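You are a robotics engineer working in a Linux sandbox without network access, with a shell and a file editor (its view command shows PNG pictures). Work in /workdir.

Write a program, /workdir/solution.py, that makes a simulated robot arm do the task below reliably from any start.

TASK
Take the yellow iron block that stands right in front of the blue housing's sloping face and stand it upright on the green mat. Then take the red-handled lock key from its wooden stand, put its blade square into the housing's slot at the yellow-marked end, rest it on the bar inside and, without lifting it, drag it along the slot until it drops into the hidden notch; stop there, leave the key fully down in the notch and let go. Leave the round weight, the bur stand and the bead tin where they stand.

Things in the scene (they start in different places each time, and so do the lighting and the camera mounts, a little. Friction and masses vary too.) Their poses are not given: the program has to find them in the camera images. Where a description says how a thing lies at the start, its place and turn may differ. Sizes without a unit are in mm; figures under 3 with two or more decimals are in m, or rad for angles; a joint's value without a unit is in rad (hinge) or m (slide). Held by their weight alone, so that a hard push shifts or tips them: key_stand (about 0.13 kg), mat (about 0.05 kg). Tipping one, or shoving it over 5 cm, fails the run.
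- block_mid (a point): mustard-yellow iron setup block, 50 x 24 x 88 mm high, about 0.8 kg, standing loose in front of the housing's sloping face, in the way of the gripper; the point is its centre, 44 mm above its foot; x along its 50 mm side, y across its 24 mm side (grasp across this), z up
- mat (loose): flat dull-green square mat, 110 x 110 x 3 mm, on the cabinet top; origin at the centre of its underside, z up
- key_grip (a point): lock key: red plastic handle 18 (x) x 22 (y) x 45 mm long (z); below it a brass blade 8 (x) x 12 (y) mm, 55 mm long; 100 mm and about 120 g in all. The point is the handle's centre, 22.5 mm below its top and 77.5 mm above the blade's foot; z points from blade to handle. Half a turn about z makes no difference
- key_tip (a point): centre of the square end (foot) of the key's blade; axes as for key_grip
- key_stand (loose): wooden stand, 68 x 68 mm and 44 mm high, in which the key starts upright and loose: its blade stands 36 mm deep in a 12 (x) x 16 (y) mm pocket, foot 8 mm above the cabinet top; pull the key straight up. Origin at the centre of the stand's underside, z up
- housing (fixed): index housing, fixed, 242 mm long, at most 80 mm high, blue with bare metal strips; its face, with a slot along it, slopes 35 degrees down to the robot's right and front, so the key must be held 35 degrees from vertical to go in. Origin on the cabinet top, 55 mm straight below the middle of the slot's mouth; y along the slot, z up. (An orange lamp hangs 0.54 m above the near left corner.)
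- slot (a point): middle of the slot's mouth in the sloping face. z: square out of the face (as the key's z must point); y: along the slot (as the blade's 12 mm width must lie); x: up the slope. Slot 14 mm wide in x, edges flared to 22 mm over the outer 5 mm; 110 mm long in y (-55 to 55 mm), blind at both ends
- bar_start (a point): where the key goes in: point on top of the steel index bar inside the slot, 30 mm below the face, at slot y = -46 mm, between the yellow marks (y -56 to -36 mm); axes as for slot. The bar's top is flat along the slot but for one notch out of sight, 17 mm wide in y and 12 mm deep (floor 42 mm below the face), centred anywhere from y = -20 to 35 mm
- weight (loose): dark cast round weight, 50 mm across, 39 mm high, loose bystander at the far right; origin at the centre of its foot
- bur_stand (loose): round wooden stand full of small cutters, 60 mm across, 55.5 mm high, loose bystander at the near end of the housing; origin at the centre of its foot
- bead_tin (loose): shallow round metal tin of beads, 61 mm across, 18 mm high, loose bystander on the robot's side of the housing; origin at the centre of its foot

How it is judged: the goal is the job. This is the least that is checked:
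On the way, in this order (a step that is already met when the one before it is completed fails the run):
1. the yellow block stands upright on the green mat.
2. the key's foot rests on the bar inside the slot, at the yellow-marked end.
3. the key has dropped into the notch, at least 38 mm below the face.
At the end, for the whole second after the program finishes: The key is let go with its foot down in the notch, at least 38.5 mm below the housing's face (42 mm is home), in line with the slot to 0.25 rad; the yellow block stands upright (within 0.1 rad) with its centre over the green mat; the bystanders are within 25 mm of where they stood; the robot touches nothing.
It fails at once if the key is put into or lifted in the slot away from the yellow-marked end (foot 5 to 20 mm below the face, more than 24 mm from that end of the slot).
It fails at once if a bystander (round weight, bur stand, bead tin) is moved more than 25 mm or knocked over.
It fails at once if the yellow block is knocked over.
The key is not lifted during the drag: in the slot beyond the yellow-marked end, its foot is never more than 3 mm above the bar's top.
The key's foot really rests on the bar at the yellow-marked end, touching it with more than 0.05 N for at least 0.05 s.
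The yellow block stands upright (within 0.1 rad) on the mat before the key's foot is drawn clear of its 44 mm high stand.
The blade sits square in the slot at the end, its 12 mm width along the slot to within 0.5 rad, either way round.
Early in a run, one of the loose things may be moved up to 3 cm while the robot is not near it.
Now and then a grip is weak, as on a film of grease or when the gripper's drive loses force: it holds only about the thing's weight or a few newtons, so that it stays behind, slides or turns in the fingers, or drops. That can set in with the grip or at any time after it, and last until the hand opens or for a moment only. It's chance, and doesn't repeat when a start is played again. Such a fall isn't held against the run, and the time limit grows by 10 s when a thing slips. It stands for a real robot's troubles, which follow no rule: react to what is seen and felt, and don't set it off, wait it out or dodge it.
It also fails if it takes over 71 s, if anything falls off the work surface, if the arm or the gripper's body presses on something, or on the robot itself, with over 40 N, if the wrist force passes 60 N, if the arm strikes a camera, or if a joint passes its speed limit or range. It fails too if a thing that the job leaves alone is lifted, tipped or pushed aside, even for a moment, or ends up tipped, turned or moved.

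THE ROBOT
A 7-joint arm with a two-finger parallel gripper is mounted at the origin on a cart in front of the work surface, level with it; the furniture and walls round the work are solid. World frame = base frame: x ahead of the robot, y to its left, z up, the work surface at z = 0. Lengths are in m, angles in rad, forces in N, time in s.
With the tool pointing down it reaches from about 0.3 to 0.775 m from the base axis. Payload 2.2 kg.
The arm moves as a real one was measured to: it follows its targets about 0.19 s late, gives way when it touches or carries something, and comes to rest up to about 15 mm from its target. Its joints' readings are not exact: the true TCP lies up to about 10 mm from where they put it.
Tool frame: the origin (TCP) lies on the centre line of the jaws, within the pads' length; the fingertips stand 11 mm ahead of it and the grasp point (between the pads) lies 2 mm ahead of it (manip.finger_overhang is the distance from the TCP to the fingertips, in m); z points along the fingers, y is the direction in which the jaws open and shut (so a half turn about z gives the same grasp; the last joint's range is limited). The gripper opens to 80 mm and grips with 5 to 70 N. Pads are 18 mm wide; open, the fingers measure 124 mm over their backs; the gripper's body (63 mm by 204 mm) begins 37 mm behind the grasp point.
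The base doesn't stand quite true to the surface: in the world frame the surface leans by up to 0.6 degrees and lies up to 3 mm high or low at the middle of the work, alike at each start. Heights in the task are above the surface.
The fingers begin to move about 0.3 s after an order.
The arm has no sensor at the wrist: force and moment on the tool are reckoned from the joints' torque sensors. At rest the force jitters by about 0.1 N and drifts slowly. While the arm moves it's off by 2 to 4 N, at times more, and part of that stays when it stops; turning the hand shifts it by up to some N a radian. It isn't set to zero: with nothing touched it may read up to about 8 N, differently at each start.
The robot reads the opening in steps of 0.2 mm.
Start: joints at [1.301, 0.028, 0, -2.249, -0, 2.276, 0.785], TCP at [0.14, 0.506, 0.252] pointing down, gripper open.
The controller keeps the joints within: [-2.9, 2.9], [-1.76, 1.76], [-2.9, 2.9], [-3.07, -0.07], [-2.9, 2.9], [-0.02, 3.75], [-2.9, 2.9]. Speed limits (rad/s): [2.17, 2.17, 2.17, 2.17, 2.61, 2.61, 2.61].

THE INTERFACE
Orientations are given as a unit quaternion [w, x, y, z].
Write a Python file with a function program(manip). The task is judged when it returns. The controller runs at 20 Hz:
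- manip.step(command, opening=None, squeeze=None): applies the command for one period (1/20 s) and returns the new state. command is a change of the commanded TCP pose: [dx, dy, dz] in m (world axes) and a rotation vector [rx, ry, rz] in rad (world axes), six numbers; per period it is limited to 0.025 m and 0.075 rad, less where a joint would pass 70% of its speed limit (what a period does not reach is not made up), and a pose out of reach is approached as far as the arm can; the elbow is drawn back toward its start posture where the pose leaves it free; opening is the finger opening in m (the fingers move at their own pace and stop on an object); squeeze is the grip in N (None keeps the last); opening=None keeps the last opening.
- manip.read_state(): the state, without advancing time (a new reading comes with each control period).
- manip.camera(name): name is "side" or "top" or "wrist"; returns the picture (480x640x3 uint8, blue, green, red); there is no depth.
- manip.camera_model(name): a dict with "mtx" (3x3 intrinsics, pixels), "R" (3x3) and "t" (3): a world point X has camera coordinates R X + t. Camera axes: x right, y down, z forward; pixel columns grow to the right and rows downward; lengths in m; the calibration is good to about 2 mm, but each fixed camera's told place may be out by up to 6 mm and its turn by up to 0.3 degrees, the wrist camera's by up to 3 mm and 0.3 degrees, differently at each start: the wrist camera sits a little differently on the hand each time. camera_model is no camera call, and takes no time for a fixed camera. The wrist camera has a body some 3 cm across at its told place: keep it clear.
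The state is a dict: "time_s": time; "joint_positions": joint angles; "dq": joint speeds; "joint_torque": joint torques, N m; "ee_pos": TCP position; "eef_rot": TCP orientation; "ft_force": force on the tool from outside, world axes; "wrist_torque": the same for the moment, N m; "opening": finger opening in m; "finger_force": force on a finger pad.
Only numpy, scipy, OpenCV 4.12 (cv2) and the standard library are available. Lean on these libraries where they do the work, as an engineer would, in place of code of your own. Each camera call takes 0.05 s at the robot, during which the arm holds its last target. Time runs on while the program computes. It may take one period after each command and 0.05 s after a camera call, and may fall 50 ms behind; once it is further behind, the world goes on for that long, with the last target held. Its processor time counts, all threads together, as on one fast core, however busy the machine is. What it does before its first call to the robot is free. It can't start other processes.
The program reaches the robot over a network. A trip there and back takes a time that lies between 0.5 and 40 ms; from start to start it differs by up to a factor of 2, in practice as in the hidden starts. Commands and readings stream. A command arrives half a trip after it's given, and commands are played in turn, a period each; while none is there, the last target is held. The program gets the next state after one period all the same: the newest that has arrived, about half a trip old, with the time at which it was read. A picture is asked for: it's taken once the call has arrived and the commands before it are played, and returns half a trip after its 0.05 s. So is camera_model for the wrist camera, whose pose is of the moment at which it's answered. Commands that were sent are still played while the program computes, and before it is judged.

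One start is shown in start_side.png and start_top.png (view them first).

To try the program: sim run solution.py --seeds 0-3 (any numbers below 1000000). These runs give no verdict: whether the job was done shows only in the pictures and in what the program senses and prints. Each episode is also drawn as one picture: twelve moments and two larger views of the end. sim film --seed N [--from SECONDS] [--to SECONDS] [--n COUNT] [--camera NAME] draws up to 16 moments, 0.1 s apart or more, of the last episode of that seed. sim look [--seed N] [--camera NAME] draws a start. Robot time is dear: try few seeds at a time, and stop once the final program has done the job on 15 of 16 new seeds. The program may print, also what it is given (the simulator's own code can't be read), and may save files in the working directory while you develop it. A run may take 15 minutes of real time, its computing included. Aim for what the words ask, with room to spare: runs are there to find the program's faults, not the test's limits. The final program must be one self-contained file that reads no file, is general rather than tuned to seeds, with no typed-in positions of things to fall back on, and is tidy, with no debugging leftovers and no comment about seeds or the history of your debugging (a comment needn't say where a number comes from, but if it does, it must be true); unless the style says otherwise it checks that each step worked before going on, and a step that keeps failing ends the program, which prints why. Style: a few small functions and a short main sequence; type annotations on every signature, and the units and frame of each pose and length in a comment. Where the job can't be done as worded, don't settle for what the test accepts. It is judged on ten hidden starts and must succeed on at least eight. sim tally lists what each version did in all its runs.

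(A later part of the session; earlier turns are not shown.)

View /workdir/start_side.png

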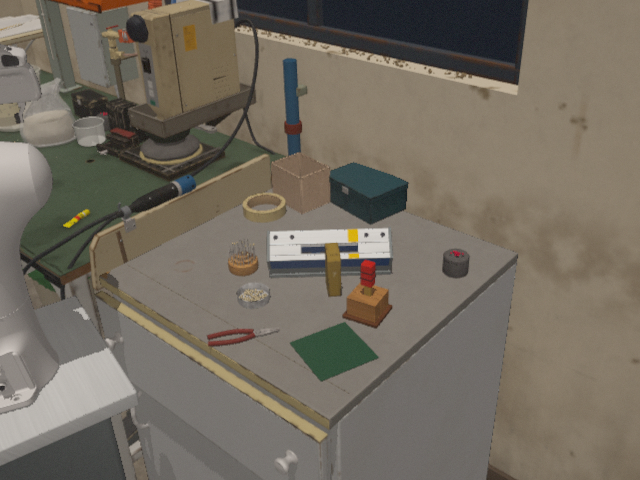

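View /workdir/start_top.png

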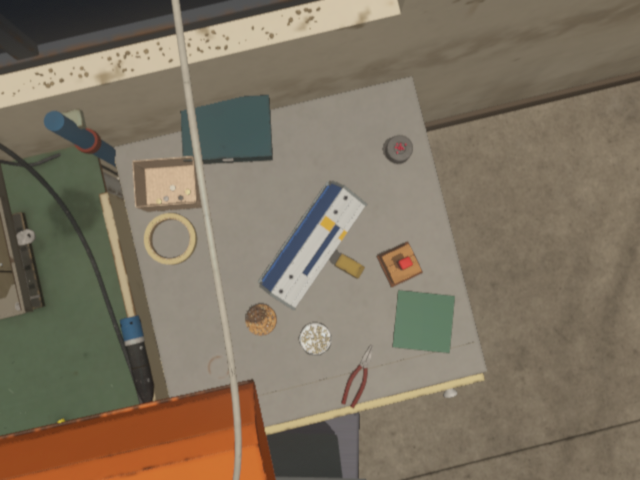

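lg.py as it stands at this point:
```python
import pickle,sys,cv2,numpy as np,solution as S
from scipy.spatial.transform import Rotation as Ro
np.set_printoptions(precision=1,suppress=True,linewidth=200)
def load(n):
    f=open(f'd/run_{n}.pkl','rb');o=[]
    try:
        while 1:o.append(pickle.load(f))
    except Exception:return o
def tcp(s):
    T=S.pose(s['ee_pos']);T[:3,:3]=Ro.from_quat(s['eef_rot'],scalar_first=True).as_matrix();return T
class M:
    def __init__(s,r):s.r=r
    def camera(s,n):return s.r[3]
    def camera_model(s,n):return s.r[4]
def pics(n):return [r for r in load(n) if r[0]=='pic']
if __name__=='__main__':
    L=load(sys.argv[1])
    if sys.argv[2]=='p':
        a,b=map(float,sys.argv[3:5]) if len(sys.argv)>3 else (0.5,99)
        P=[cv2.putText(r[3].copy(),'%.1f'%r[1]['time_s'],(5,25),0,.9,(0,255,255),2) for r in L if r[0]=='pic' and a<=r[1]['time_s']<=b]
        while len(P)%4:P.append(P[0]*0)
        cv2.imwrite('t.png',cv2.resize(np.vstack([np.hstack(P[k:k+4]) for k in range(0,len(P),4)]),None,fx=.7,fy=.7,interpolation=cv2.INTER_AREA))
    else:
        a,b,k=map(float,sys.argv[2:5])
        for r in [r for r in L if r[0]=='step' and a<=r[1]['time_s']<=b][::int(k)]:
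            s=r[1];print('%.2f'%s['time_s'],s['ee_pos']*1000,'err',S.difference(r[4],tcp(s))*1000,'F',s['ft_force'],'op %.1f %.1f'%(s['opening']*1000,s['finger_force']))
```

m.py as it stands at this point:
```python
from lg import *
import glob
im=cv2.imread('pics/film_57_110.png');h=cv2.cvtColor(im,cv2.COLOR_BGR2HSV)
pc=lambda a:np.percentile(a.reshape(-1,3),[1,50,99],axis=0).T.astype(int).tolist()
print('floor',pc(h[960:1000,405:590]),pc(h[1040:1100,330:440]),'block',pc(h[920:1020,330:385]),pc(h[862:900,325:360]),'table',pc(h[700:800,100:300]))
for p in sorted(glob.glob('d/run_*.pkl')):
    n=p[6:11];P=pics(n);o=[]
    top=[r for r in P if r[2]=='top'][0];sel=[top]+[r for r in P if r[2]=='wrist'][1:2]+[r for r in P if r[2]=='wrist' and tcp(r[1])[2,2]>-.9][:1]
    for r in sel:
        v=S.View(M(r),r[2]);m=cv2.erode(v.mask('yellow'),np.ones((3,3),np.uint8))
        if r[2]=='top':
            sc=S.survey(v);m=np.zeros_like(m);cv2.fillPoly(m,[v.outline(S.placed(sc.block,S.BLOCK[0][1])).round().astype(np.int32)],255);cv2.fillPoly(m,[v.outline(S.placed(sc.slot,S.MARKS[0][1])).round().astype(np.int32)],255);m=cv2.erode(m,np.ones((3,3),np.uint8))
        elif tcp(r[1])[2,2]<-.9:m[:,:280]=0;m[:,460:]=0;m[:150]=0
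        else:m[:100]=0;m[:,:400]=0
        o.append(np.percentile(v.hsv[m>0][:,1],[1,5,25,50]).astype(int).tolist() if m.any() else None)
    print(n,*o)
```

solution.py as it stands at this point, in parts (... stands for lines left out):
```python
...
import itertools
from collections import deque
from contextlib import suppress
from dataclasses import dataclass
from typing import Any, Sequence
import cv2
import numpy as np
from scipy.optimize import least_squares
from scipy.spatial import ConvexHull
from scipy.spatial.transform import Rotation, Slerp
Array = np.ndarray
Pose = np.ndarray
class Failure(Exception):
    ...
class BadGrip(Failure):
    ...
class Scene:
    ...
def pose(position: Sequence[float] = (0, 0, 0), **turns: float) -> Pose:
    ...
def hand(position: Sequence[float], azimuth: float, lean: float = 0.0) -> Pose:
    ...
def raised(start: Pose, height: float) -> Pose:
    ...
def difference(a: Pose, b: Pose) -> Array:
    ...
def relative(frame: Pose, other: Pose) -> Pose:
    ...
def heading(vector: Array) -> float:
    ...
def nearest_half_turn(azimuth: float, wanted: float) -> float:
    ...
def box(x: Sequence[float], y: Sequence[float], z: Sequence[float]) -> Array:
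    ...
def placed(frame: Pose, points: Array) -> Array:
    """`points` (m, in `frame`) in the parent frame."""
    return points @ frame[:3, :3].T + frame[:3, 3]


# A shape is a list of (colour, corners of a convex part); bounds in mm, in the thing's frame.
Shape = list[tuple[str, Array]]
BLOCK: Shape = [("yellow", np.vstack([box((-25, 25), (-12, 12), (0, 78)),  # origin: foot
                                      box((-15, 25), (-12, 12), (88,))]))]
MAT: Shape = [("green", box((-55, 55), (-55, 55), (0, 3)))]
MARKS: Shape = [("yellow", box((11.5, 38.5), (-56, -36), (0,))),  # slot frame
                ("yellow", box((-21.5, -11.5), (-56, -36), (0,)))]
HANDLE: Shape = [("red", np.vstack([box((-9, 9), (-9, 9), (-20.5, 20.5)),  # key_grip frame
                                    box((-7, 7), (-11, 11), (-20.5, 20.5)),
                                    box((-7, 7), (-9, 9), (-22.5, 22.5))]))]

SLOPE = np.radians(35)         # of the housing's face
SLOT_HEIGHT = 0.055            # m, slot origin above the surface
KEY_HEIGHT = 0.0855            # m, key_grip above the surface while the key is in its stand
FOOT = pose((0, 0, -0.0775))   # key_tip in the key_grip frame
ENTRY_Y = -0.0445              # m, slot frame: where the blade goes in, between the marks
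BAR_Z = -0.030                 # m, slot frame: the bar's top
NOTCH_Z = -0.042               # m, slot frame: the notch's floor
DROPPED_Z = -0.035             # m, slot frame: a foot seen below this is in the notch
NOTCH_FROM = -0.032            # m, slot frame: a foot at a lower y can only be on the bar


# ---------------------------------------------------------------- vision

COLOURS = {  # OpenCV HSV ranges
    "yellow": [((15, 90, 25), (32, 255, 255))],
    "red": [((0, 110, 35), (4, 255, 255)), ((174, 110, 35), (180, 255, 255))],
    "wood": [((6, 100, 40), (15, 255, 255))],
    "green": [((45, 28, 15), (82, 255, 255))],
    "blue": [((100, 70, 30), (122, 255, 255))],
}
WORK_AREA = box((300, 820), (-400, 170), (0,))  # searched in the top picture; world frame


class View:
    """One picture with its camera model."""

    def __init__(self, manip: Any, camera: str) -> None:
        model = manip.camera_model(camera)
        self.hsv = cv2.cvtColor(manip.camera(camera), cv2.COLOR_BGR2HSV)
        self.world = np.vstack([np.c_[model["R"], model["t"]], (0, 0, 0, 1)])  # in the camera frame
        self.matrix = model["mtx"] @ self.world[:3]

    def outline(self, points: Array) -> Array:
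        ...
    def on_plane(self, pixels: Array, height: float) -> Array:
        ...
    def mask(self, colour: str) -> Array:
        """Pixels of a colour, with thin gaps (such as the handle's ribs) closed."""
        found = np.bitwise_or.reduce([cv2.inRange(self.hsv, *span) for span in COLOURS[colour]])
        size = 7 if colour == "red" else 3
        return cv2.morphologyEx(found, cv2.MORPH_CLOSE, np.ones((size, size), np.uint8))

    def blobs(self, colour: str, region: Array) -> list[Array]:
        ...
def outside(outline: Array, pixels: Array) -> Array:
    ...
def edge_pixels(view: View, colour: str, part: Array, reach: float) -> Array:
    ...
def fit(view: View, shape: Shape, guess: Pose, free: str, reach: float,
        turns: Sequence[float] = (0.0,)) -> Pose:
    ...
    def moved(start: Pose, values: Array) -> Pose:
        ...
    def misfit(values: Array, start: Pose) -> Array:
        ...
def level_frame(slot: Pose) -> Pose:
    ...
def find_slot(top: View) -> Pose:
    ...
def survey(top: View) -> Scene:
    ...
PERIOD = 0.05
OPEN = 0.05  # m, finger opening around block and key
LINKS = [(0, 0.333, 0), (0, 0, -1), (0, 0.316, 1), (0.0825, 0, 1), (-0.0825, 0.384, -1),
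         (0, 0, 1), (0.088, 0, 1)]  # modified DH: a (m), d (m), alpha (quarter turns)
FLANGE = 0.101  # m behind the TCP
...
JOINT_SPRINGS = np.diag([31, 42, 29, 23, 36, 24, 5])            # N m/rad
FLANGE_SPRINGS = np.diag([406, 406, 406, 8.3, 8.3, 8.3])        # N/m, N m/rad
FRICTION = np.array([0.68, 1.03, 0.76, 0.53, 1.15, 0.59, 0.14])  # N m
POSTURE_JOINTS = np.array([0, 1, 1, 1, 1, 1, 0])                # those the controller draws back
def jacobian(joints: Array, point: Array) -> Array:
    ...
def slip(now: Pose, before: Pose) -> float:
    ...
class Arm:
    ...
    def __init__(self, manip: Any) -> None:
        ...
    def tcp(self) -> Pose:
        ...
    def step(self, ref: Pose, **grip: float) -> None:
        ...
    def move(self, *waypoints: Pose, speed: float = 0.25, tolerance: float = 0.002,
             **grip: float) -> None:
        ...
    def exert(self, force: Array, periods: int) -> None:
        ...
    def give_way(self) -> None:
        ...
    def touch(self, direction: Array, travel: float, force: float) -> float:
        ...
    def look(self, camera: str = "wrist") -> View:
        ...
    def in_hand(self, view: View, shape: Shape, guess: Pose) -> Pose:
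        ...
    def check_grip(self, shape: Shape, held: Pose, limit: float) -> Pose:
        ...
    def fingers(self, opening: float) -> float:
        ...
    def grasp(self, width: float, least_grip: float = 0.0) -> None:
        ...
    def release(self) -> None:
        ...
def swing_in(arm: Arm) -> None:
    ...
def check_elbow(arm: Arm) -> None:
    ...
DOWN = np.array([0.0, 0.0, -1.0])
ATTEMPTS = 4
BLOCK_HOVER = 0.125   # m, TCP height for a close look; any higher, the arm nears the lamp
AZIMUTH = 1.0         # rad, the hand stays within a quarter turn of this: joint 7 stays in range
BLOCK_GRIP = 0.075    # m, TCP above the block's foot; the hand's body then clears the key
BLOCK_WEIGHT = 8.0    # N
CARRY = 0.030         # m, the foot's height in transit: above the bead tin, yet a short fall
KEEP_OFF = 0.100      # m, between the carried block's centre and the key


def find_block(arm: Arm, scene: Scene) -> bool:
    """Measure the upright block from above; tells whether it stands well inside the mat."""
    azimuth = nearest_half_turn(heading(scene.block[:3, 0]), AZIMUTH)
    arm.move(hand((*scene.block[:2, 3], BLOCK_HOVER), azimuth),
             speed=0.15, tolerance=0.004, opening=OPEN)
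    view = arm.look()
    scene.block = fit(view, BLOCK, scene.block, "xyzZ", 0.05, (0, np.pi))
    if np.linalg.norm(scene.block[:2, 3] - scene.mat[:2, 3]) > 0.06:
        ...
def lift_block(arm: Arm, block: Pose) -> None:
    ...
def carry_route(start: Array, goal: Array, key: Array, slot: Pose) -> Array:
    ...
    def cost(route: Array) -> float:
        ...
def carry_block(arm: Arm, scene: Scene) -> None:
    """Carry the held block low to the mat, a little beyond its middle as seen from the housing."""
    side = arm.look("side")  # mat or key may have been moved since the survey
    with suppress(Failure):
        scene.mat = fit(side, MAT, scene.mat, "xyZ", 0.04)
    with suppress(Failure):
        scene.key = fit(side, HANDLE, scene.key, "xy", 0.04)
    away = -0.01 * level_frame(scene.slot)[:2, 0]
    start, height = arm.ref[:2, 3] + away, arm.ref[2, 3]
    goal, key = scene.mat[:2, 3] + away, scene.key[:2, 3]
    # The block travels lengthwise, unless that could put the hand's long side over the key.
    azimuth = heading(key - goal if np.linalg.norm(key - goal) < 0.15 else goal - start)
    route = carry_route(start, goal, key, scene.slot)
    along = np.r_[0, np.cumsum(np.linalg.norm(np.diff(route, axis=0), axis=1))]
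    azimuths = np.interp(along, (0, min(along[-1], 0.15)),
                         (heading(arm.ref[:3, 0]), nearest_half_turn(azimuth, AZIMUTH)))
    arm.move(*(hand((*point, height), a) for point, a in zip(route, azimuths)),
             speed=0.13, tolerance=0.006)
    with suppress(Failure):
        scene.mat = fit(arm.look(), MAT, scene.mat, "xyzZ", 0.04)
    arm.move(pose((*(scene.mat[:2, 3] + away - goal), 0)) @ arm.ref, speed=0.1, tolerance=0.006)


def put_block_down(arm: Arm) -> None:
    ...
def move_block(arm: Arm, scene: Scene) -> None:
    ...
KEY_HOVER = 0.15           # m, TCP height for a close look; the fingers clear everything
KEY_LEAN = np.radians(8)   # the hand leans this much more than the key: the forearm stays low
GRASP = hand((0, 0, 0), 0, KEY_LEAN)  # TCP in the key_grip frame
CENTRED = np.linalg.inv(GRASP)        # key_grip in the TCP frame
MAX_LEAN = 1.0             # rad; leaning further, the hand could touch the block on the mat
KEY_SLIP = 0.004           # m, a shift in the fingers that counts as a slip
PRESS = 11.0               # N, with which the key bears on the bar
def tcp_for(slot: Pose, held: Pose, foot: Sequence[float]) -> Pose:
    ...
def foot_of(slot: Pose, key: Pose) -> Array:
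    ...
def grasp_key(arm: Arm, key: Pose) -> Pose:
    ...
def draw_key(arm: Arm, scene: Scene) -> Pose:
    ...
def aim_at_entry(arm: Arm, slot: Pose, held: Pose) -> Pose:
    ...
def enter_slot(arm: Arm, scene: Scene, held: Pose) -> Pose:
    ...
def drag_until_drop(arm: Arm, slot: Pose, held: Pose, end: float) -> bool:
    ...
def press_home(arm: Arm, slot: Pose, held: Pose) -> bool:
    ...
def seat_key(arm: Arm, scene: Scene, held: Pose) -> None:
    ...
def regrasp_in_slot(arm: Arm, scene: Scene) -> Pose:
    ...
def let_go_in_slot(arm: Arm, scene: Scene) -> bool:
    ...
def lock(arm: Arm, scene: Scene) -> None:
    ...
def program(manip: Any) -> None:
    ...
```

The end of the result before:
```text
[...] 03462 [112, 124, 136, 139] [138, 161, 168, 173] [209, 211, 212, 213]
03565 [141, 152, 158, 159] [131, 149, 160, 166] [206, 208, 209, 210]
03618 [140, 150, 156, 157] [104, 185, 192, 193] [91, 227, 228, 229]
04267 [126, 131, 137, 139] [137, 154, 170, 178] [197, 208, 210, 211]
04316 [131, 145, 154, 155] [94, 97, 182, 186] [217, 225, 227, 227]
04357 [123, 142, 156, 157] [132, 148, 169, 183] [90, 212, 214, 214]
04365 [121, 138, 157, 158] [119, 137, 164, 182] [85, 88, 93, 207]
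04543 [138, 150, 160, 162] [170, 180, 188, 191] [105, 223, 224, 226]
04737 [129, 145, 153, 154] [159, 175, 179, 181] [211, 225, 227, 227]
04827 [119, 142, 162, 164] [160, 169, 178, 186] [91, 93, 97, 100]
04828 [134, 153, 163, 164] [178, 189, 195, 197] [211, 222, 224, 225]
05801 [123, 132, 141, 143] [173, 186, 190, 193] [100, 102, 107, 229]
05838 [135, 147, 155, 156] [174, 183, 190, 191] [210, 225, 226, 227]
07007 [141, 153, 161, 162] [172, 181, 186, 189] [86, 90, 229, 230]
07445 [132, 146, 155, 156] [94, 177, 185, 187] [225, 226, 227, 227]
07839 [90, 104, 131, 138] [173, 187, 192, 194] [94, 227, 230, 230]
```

```bash
cd /workdir && ls d | head -40; cat cap.py; cat > m.py <<'E'
from lg import *
import glob
pc=lambda a:np.percentile(a.reshape(-1,3)[:,:2],[50,99],axis=0).T.astype(int).tolist()
for p in sorted(glob.glob('d/run_*.pkl')):
    n=p[6:11];P=pics(n);top=[r for r in P if r[2]=='top'][0];h=S.View(M(top),'top').hsv
    r=[r for r in P if r[2]=='wrist'][1];w=S.View(M(r),'wrist').hsv
    print(n,'floor',pc(h[150:350,500:620]),'table',pc(h[350:400,240:300]),'block',np.median(w[280:330,340:370,1]))
for p in sorted(glob.glob('pics/film_*_1[01][0-9].png')):
    h=cv2.cvtColor(cv2.imread(p),cv2.COLOR_BGR2HSV);print(p,pc(h[810:900,1080:1190]))
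E
python3 m.py
```

```text
X.npy
cap0.pkl
cap1.pkl
cap10.pkl
cap11.pkl
cap2.pkl
cap3.pkl
cap4.pkl
cap5.pkl
cap6.pkl
cap7.pkl
cap8.pkl
cap9.pkl
e2.pkl
e3.pkl
e4.pkl
id.pkl
look0.pkl
look1.pkl
run_03462.pkl
run_03565.pkl
run_03618.pkl
run_04267.pkl
run_04316.pkl
run_04357.pkl
run_04365.pkl
run_04543.pkl
run_04737.pkl
run_04827.pkl
run_04828.pkl
run_05801.pkl
run_05838.pkl
run_07007.pkl
run_07445.pkl
run_07839.pkl
import numpy as np, cv2, pickle, os, time
def program(manip):
    s=manip.read_state()
    out={'s':s}
    for n in ['side','top','wrist']:
        out[n]=manip.camera(n); out[n+'_m']=manip.camera_model(n)
    i=0
    while os.path.exists(f'/workdir/d/cap{i}.pkl'): i+=1
    pickle.dump(out,open(f'/workdir/d/cap{i}.pkl','wb'))
    np.set_printoptions(precision=4,suppress=True)
    print(i,s,[a for a in dir(manip) if not a.startswith('_')])
    for n in ['side','top','wrist']:
        m=out[n+'_m']; R=np.array(m['R']);print(n,m, -R.T@np.array(m['t']))
03462 floor [[19, 20], [58, 61]] table [[20, 22], [31, 189]] block 175.0
03565 floor [[17, 18], [67, 71]] table [[18, 19], [41, 202]] block 153.0
03618 floor [[19, 20], [63, 66]] table [[19, 20], [40, 201]] block 194.0
04267 floor [[20, 21], [34, 38]] table [[19, 24], [37, 177]] block 182.0
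04316 floor [[18, 19], [62, 65]] table [[20, 21], [35, 198]] block 185.0
04357 floor [[21, 23], [29, 32]] table [[20, 30], [35, 139]] block 178.0
04365 floor [[21, 23], [40, 44]] table [[18, 21], [40, 205]] block 186.0
04543 floor [[21, 24], [34, 37]] table [[18, 28], [46, 209]] block 191.0
04737 floor [[17, 18], [59, 62]] table [[17, 20], [31, 199]] block 181.0
04827 floor [[19, 20], [74, 77]] table [[19, 21], [51, 203]] block 180.0
04828 floor [[24, 26], [36, 39]] table [[18, 32], [54, 208]] block 197.0
05801 floor [[17, 18], [70, 73]] table [[17, 19], [44, 183]] block 193.0
05838 floor [[17, 18], [62, 65]] table [[19, 20], [34, 197]] block 181.0
07007 floor [[21, 23], [45, 48]] table [[19, 23], [34, 208]] block 189.0
07445 floor [[21, 23], [45, 48]] table [[19, 21], [29, 203]] block 186.0
07839 floor [[18, 19], [36, 39]] table [[17, 19], [29, 198]] block 194.0
pics/film_49_100.png [[23, 23], [76, 79]]
pics/film_49_101.png [[22, 23], [68, 71]]
pics/film_49_102.png [[17, 18], [80, 83]]
pics/film_49_103.png [[18, 20], [49, 51]]
pics/film_53_104.png [[17, 19], [81, 84]]
pics/film_53_105.png [[20, 21], [59, 62]]
pics/film_53_106.png [[17, 18], [83, 86]]
pics/film_53_107.png [[18, 20], [48, 51]]
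pics/film_57_108.png [[17, 18], [83, 85]]
pics/film_57_109.png [[18, 19], [79, 82]]
pics/film_57_110.png [[17, 18], [90, 93]]
pics/film_57_111.png [[17, 17], [107, 110]]
```

```bash
cd /workdir && cat > m.py <<'E'
from lg import *
import glob
f=lambda T:np.r_[T[:3,3]*1000,Ro.from_matrix(T[:3,:3]).as_euler('ZYX',degrees=True)[0]]
def at(s,fn):
    S.COLOURS['yellow']=[((15,s,25),(32,255,255))]
    try:return fn()
    except S.Failure as e:return None
def cmp(fn):
    a=at(90,fn);o=[]
    for s in (115,125,135):
        b=at(s,fn)
        if a is None or b is None:o.append('FAIL' if b is None else 'fixed');continue
        d=f(a)-f(b);d[3]=(d[3]+90)%180-90;o.append('%.1f/%.1f'%(np.linalg.norm(d[:3]),abs(d[3])))
    return ' '.join(o).ljust(26)
for i in range(12):
    c=pickle.load(open(f'd/cap{i}.pkl','rb'));v=S.View(M((0,0,0,c['top'],c['top_m'])),'top');print(i,cmp(lambda:S.survey(v).slot),cmp(lambda:S.survey(v).block))
for p in sorted(glob.glob('d/run_*.pkl')):
    n=p[6:11];P=pics(n);v=S.View(M([r for r in P if r[2]=='top'][0]),'top');sc=at(90,lambda:S.survey(v))
    w=S.View(M([r for r in P if r[2]=='wrist'][1]),'wrist');m=[r for r in P if r[2]=='wrist' and tcp(r[1])[2,2]>-.9][:1]
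    print(n,cmp(lambda:S.survey(v).slot),cmp(lambda:S.survey(v).block),cmp(lambda:S.fit(w,S.BLOCK,sc.block,'xyzZ',.05,(0,np.pi))),m and cmp(lambda:S.fit(S.View(M(m[0]),'wrist'),S.MARKS,sc.slot,'xyzZ',.02)))
E
python3 m.py
```

```text
0 0.4/0.0 0.2/0.0 0.3/0.0    0.1/0.4 0.2/0.0 0.4/1.1   
1 0.3/0.0 0.3/0.0 0.1/0.0    0.2/0.3 0.2/0.3 0.4/0.0   
2 0.2/0.0 0.4/0.0 0.5/0.0    0.2/0.7 0.1/0.8 1.2/1.8   
3 0.2/0.0 0.2/0.0 0.3/0.0    0.3/1.3 0.3/0.9 0.3/0.1   
4 0.4/0.0 0.1/0.0 0.5/0.0    0.2/0.5 0.2/0.0 0.2/0.5   
5 0.6/0.0 0.5/0.0 0.5/0.0    0.2/0.7 0.3/0.7 0.5/0.3   
6 0.2/0.0 0.3/0.0 0.1/0.0    0.8/5.8 2.0/4.0 7.4/20.8  
7 0.2/0.0 0.1/0.0 0.2/0.0    0.1/0.3 0.1/0.0 0.2/0.5   
8 0.1/0.0 0.3/0.0 0.4/0.0    0.2/0.6 0.3/0.3 0.4/0.2   
9 0.3/0.0 0.2/0.0 0.4/0.0    0.3/0.2 0.3/0.4 0.5/1.1   
10 0.3/0.0 0.4/0.0 0.2/0.0    0.0/0.5 0.2/0.8 1.8/0.4   
11 0.2/0.0 0.2/0.0 0.1/0.0    0.2/0.0 0.1/0.0 0.4/0.6   
03462 0.2/0.0 0.5/0.0 0.2/0.0    0.1/0.3 0.8/1.5 3.9/9.4    0.7/0.0 0.7/0.0 0.9/0.0    0.4/0.0 0.4/0.1 0.3/0.1   
03565 0.1/0.0 0.1/0.0 0.2/0.0    0.1/0.1 0.2/0.1 0.2/0.4    1.4/0.0 2.1/0.1 2.3/0.1    0.5/0.0 0.6/0.0 0.7/0.1   
03618 0.2/0.0 0.2/0.0 0.3/0.0    0.3/1.3 0.3/0.9 0.3/0.1    0.4/0.0 0.5/0.1 0.6/0.1    1.2/0.0 1.2/0.0 1.3/0.1   
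04267 0.2/0.0 0.3/0.0 0.5/0.0    0.1/0.1 1.1/1.2 9.1/6.0    1.0/0.1 1.3/0.1 1.5/0.1    0.2/0.1 1.1/0.1 1.3/0.1   
04316 0.4/0.0 0.2/0.0 0.3/0.0    0.2/0.3 0.3/0.1 0.3/0.0    0.6/0.0 0.8/0.1 0.9/0.0    0.3/0.0 0.4/0.0 0.5/0.0   
04357 0.6/0.0 0.5/0.0 0.5/0.0    0.2/0.7 0.3/0.7 0.5/0.3    0.5/0.0 0.5/0.1 0.9/0.0    1.2/0.0 1.4/0.0 2.8/0.1   
04365 0.1/0.0 0.3/0.0 0.4/0.0    0.2/0.6 0.3/0.3 0.4/0.2    1.1/0.0 1.3/0.0 2.5/0.3    0.5/0.1 0.6/0.1 1.7/0.1   
04543 0.4/0.0 0.1/0.0 0.5/0.0    0.2/0.5 0.2/0.0 0.2/0.5    0.5/0.1 0.7/0.1 0.7/0.1    0.1/0.0 1.2/0.1 1.4/0.0   
04737 0.2/0.0 0.4/0.0 0.5/0.0    0.3/0.7 0.1/0.9 0.2/1.0    0.5/0.0 0.6/0.2 0.9/0.1    0.6/0.1 0.9/0.1 1.1/0.1   
04827 0.2/0.0 0.2/0.0 0.2/0.0    0.1/0.1 0.1/0.1 0.4/0.2    0.2/0.1 0.7/0.2 0.8/0.2    0.5/0.0 0.7/0.0 0.6/0.1   
04828 0.3/0.0 0.2/0.0 0.4/0.0    0.3/0.3 0.4/1.0 0.5/0.8    1.2/0.0 1.5/0.0 1.6/0.0    0.9/0.0 1.2/0.1 1.3/0.1   
05801 0.3/0.0 0.4/0.0 0.2/0.0    0.0/0.5 0.2/0.8 1.8/0.4    0.2/0.1 1.3/0.0 1.4/0.1    1.1/0.0 0.9/0.0 0.9/0.0   
05838 0.2/0.0 0.2/0.0 0.1/0.0    0.2/0.0 0.1/0.0 0.4/0.6    1.0/0.1 1.1/0.1 1.1/0.0    1.6/0.1 2.1/0.2 2.1/0.1   
07007 0.2/0.0 0.1/0.0 0.2/0.0    0.1/0.3 0.1/0.0 0.2/0.5    1.7/0.1 1.8/0.0 1.8/0.1    0.0/0.0 0.1/0.1 0.1/0.1   
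07445 0.3/0.0 0.5/0.0 0.5/0.0    0.2/1.9 0.3/2.3 0.4/4.3    0.4/0.1 0.5/0.1 0.7/0.0    0.4/0.0 0.4/0.0 1.9/0.0   
07839 0.2/0.0 0.3/0.0 0.1/0.0    0.8/5.8 2.0/4.0 7.4/20.8   0.9/0.1 0.9/0.1 1.0/0.1    0.7/0.1 1.7/0.0 2.0/0.0
```

```bash
cd /workdir && python3 - <<'E'
s=open('solution.py').read()
def rep(a,b):
    global s
    assert s.count(a)==1,a
    s=s.replace(a,b)
rep('''    "yellow": [((15, 90, 25), (32, 255, 255))],''','''    "yellow": [((15, 100, 25), (32, 255, 255))],''')
rep('''WORK_AREA =''','''# Up close, yellow is purer and must be told from the brown floor beyond the surface's edge.
WRIST_COLOURS = COLOURS | {"yellow": [((15, 128, 25), (32, 255, 255))]}
WORK_AREA =''')
rep('''        self.world = np.vstack''','''        self.colours = WRIST_COLOURS if camera == "wrist" else COLOURS
        self.world = np.vstack''')
rep("for span in COLOURS[colour]])","for span in self.colours[colour]])")
rep('''"""Carry the held block low to the mat, a little beyond its middle as seen from the housing."""''','''"""Carry the held block low to the middle of the mat, or beyond it if the housing is close."""''')
rep('''    away = -0.01 * level_frame(scene.slot)[:2, 0]
    start, height = arm.ref[:2, 3] + away, arm.ref[2, 3]
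    goal, key = scene.mat[:2, 3] + away, scene.key[:2, 3]
''','''    housing = level_frame(scene.slot)
    start, height = arm.ref[:2, 3] - 0.01 * housing[:2, 0], arm.ref[2, 3]
    away = -np.clip(ROOM + relative(housing, scene.mat)[0, 3], 0, 0.012) * housing[:2, 0]
    goal, key = scene.mat[:2, 3] + away, scene.key[:2, 3]
''')
rep('''and the key


def find_block''','''and the key
ROOM = 0.175          # m in front of the slot, left free for the leaning hand


def find_block''')
open('solution.py','w').write(s)
E
sed -n '/^def carry_block/,/^def put_block/p' solution.py; python3 -c "import solution"; sim run solution.py --seeds 110,200-202 | tee g1.txt | grep -v drawn
```

```text
def carry_block(arm: Arm, scene: Scene) -> None:
    """Carry the held block low to the middle of the mat, or beyond it if the housing is close."""
    side = arm.look("side")  # mat or key may have been moved since the survey
    with suppress(Failure):
        scene.mat = fit(side, MAT, scene.mat, "xyZ", 0.04)
    with suppress(Failure):
        scene.key = fit(side, HANDLE, scene.key, "xy", 0.04)
    housing = level_frame(scene.slot)
    start, height = arm.ref[:2, 3] - 0.01 * housing[:2, 0], arm.ref[2, 3]
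    away = -np.clip(ROOM + relative(housing, scene.mat)[0, 3], 0, 0.012) * housing[:2, 0]
    goal, key = scene.mat[:2, 3] + away, scene.key[:2, 3]
    # The block travels lengthwise, unless that could put the hand's long side over the key.
    azimuth = heading(key - goal if np.linalg.norm(key - goal) < 0.15 else goal - start)
    route = carry_route(start, goal, key, scene.slot)
    along = np.r_[0, np.cumsum(np.linalg.norm(np.diff(route, axis=0), axis=1))]
    azimuths = np.interp(along, (0, min(along[-1], 0.15)),
                         (heading(arm.ref[:3, 0]), nearest_half_turn(azimuth, AZIMUTH)))
    arm.move(*(hand((*point, height), a) for point, a in zip(route, azimuths)),
             speed=0.13, tolerance=0.006)
    with suppress(Failure):
        scene.mat = fit(arm.look(), MAT, scene.mat, "xyzZ", 0.04)
    arm.move(pose((*(scene.mat[:2, 3] + away - goal), 0)) @ arm.ref, speed=0.1, tolerance=0.006)


def put_block_down(arm: Arm) -> None:
seed 110: ran (42.51 s)
  peaks (forces smoothed over 0.04 s; joint_speed as a share of its limit): {'wrist_N': 10.57, 'joint_speed': 0.61}
  printed:
    done: the block is on the mat; the key is seen 38 mm deep at y = 31 mm
seed 200: ran (38.08 s)
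  peaks (forces smoothed over 0.04 s; joint_speed as a share of its limit): {'wrist_N': 12.96, 'joint_speed': 0.61}
  printed:
    done: the block is on the mat; the key is seen 39 mm deep at y = 12 mm
seed 201: ran (39.95 s)
  peaks (forces smoothed over 0.04 s; joint_speed as a share of its limit): {'wrist_N': 11.63, 'joint_speed': 0.61}
  printed:
    done: the block is on the mat; the key is seen 40 mm deep at y = 10 mm
seed 202: ran (40.27 s)
  peaks (forces smoothed over 0.04 s; joint_speed as a share of its limit): {'wrist_N': 13.22, 'joint_speed': 0.61}
  printed:
    done: the block is on the mat; the key is seen 39 mm deep at y = 6 mm
4 run
```

```bash
cd /workdir && sim run solution.py --seeds 203-207 | tee g2.txt | grep -v drawn
```

```text
seed 203: ran (48.92 s)
  peaks (forces smoothed over 0.04 s; joint_speed as a share of its limit): {'wrist_N': 11.44, 'joint_speed': 0.61}
  printed:
    key: it has slid in the fingers
    done: the block is on the mat; the key is seen 40 mm deep at y = 30 mm
seed 204: ran (38.73 s)
  peaks (forces smoothed over 0.04 s; joint_speed as a share of its limit): {'wrist_N': 9.83, 'joint_speed': 0.61}
  printed:
    done: the block is on the mat; the key is seen 40 mm deep at y = -6 mm
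seed 205: ran (37.82 s)
  peaks (forces smoothed over 0.04 s; joint_speed as a share of its limit): {'wrist_N': 10.22, 'joint_speed': 0.61}
  printed:
    done: the block is on the mat; the key is seen 40 mm deep at y = -11 mm
seed 206: ran (38.48 s)
  peaks (forces smoothed over 0.04 s; joint_speed as a share of its limit): {'wrist_N': 10.77, 'joint_speed': 0.61}
  printed:
    done: the block is on the mat; the key is seen 40 mm deep at y = -12 mm
seed 207: ran (47.46 s)
  peaks (forces smoothed over 0.04 s; joint_speed as a share of its limit): {'wrist_N': 10.69, 'joint_speed': 0.61}
  printed:
    key: it has slid in the fingers
    done: the block is on the mat; the key is seen 39 mm deep at y = 8 mm
5 run
```

```bash
cd /workdir && sim run solution.py --seeds 208-211 | tee g3.txt | grep -v drawn
```

```text
seed 208: ran (40.62 s)
  peaks (forces smoothed over 0.04 s; joint_speed as a share of its limit): {'wrist_N': 12.74, 'joint_speed': 0.61}
  printed:
    done: the block is on the mat; the key is seen 42 mm deep at y = 24 mm
seed 209: ran (42.05 s)
  peaks (forces smoothed over 0.04 s; joint_speed as a share of its limit): {'wrist_N': 12.68, 'joint_speed': 0.61}
  printed:
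    done: the block is on the mat; the key is seen 40 mm deep at y = 24 mm
seed 210: ran (41.08 s)
  peaks (forces smoothed over 0.04 s; joint_speed as a share of its limit): {'wrist_N': 10.33, 'joint_speed': 0.61}
  printed:
    done: the block is on the mat; the key is seen 43 mm deep at y = 12 mm
seed 211: ran (48.4 s)
  peaks (forces smoothed over 0.04 s; joint_speed as a share of its limit): {'wrist_N': 14.34, 'joint_speed': 0.61}
  printed:
    key: it has slid in the fingers
    done: the block is on the mat; the key is seen 41 mm deep at y = 36 mm
4 run
```

```bash
cd /workdir && sim run solution.py --seeds 212-215 | tee g4.txt | grep -v drawn; sim tally | tail -5; python3 - <<'E'
import cv2,glob,numpy as np,os
o=[]
for s in range(200,216):
    im=cv2.imread(max(glob.glob(f'pics/film_*_{s}.png'),key=os.path.getmtime))
    t=np.hstack([cv2.resize(im[675:,:600],(300,225),interpolation=cv2.INTER_AREA),im[450:675,900:]]);cv2.putText(t,str(s),(5,215),0,.7,(0,255,255),2);o.append(t)
o+=[o[0]*0]*2
cv2.imwrite('t.png',np.vstack([np.hstack(o[k:k+3]) for k in range(0,18,3)]))
E
```

View /workdir/t.png

```text
seed 212: ran (38.55 s)
  peaks (forces smoothed over 0.04 s; joint_speed as a share of its limit): {'wrist_N': 9.83, 'joint_speed': 0.61}
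  printed:
    done: the block is on the mat; the key is seen 39 mm deep at y = -11 mm
seed 213: ran (40.63 s)
  peaks (forces smoothed over 0.04 s; joint_speed as a share of its limit): {'wrist_N': 14.18, 'joint_speed': 0.61}
  printed:
    done: the block is on the mat; the key is seen 41 mm deep at y = 27 mm
seed 214: ran (41.34 s)
  peaks (forces smoothed over 0.04 s; joint_speed as a share of its limit): {'wrist_N': 11.71, 'joint_speed': 0.61}
  printed:
    done: the block is on the mat; the key is seen 41 mm deep at y = 27 mm
seed 215: ran (39.81 s)
  peaks (forces smoothed over 0.04 s; joint_speed as a share of its limit): {'wrist_N': 10.83, 'joint_speed': 0.61}
  printed:
    done: the block is on the mat; the key is seen 41 mm deep at y = -14 mm
4 run
version 12, dev.py: 8 runs, on seeds 4-5,9,11-15; peak wrist force 17 N, highest fall 0 mm, largest shift of a thing to be left alone 0 mm
version 13, dev.py: 3 runs, on seeds 11-12,15; peak wrist force 22 N, highest fall 0 mm, largest shift of a thing to be left alone 5 mm
version 14, dev.py: 2 runs, on seeds 11,15; peak wrist force 18 N, highest fall 0 mm, largest shift of a thing to be left alone 1 mm
version 15, solution.py: 12 runs, on seeds 100-111; peak wrist force 12 N, highest fall 2 mm, largest shift of a thing to be left alone 1 mm
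version 16, solution.py as it stands: 17 runs, on seeds 110,200-215; peak wrist force 14 N, highest fall 0 mm, largest shift of a thing to be left alone 3 mm
```

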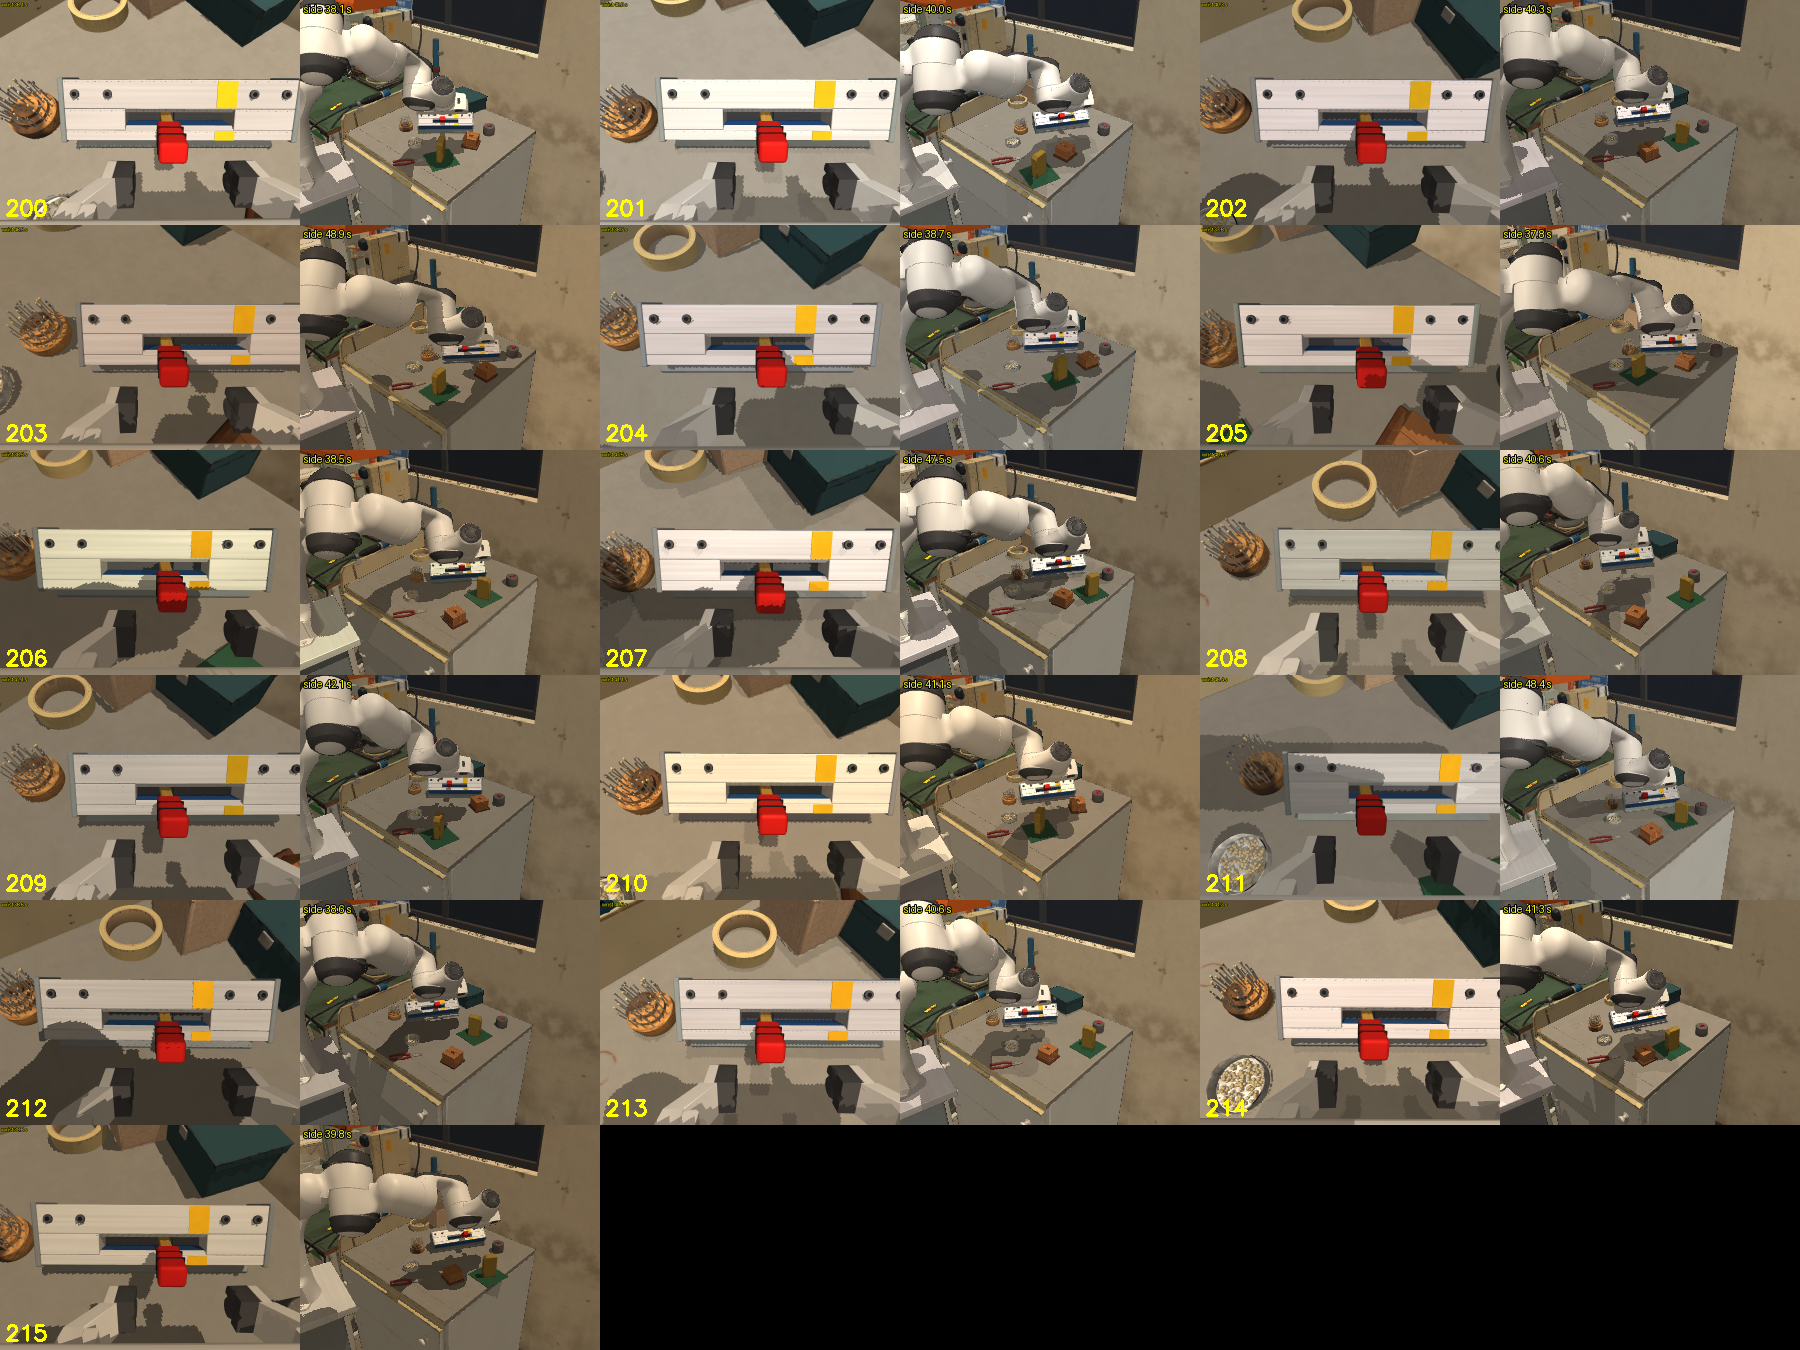

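```bash
cd /workdir && sim film --seed 203 --from 4 --to 48 --n 2 --camera side; python3 -c "
import glob,os,cv2
p=max(glob.glob('pics/*'),key=os.path.getmtime);print(p,cv2.imread(p).shape)"
```

```text
picture: /workdir/pics/part_4_203.png
pics/part_4_203.png (450, 1200, 3)
```

```bash
cd /workdir && cat > m.py <<'E'
import subprocess,re,cv2,numpy as np
t=''.join(open(f'g{i}.txt').read() for i in (1,2,3,4));o=[]
for s,T in re.findall(r'seed (\d+): ran \(([\d.]+)',t):
    p=subprocess.run(f'sim film --seed {s} --from 5 --to {float(T)-.1} --n 2 --camera side',shell=True,capture_output=True,text=True).stdout.split()[-1]
    im=cv2.imread(p);a,b=[cv2.cvtColor(x[200:400,170:490],cv2.COLOR_BGR2GRAY) for x in (im[:,:600],im[:,600:])]
    d=cv2.merge([b,b,a]);cv2.putText(d,s,(5,195),0,.6,(0,255,255),2);o.append(d)
o+=[o[0]*0]*(20-len(o))
cv2.imwrite('t.png',cv2.resize(np.vstack([np.hstack(o[k:k+4]) for k in range(0,20,4)]),None,fx=1.55,fy=1.55,interpolation=cv2.INTER_CUBIC))
E
python3 m.py
```

View /workdir/t.png

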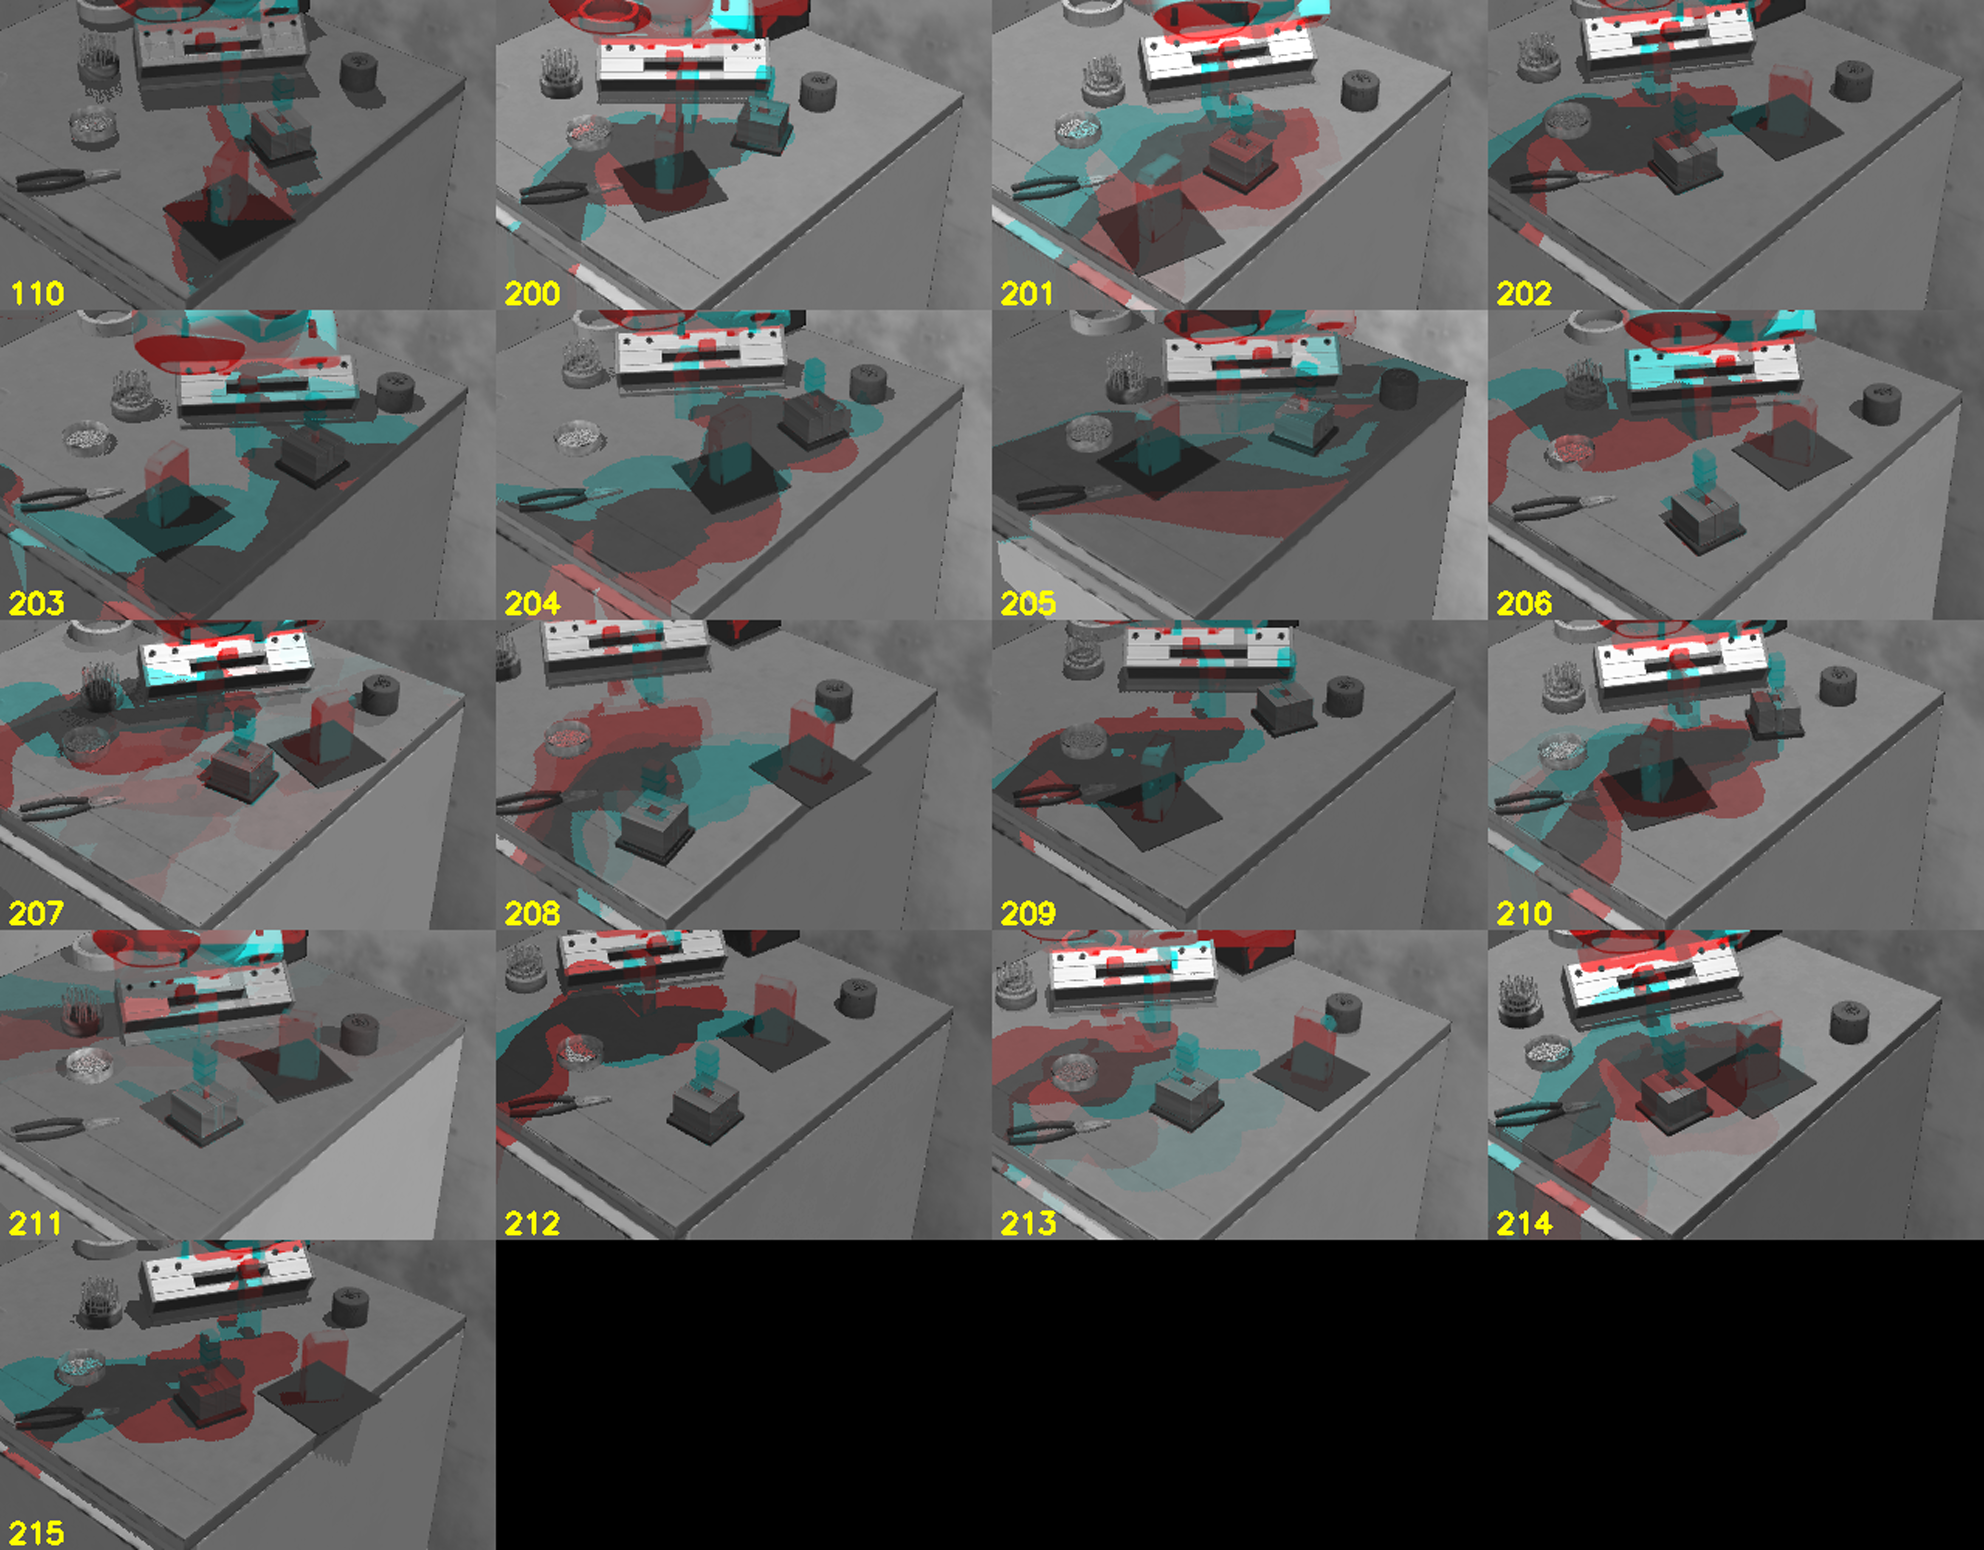

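```bash
cd /workdir && python3 - <<'E'
import ast,re
s=open('solution.py').read();t=ast.parse(s)
for n in ast.walk(t):
    if isinstance(n,ast.FunctionDef) and (n.returns is None or any(a.annotation is None and a.arg!='self' for a in n.args.args)):print('unannotated',n.name)
names={n.name for n in ast.walk(t) if isinstance(n,(ast.FunctionDef,ast.ClassDef))}|set(re.findall(r'^([A-Z_]+)\b',s,re.M))|{(a.asname or a.name) for n in t.body if isinstance(n,(ast.Import,ast.ImportFrom)) for a in n.names}
print('unused',[n for n in names if len(re.findall(r'\b'+n+r'\b',s))<2],'lines',s.count('\n'),re.findall(r'seed|debug|open\(|TODO',s))
E
sim tally | tail -1
```

```text
unused ['program'] lines 738 []
version 16, solution.py as it stands: 17 runs, on seeds 110,200-215; peak wrist force 14 N, highest fall 0 mm, largest shift of a thing to be left alone 3 mm
```

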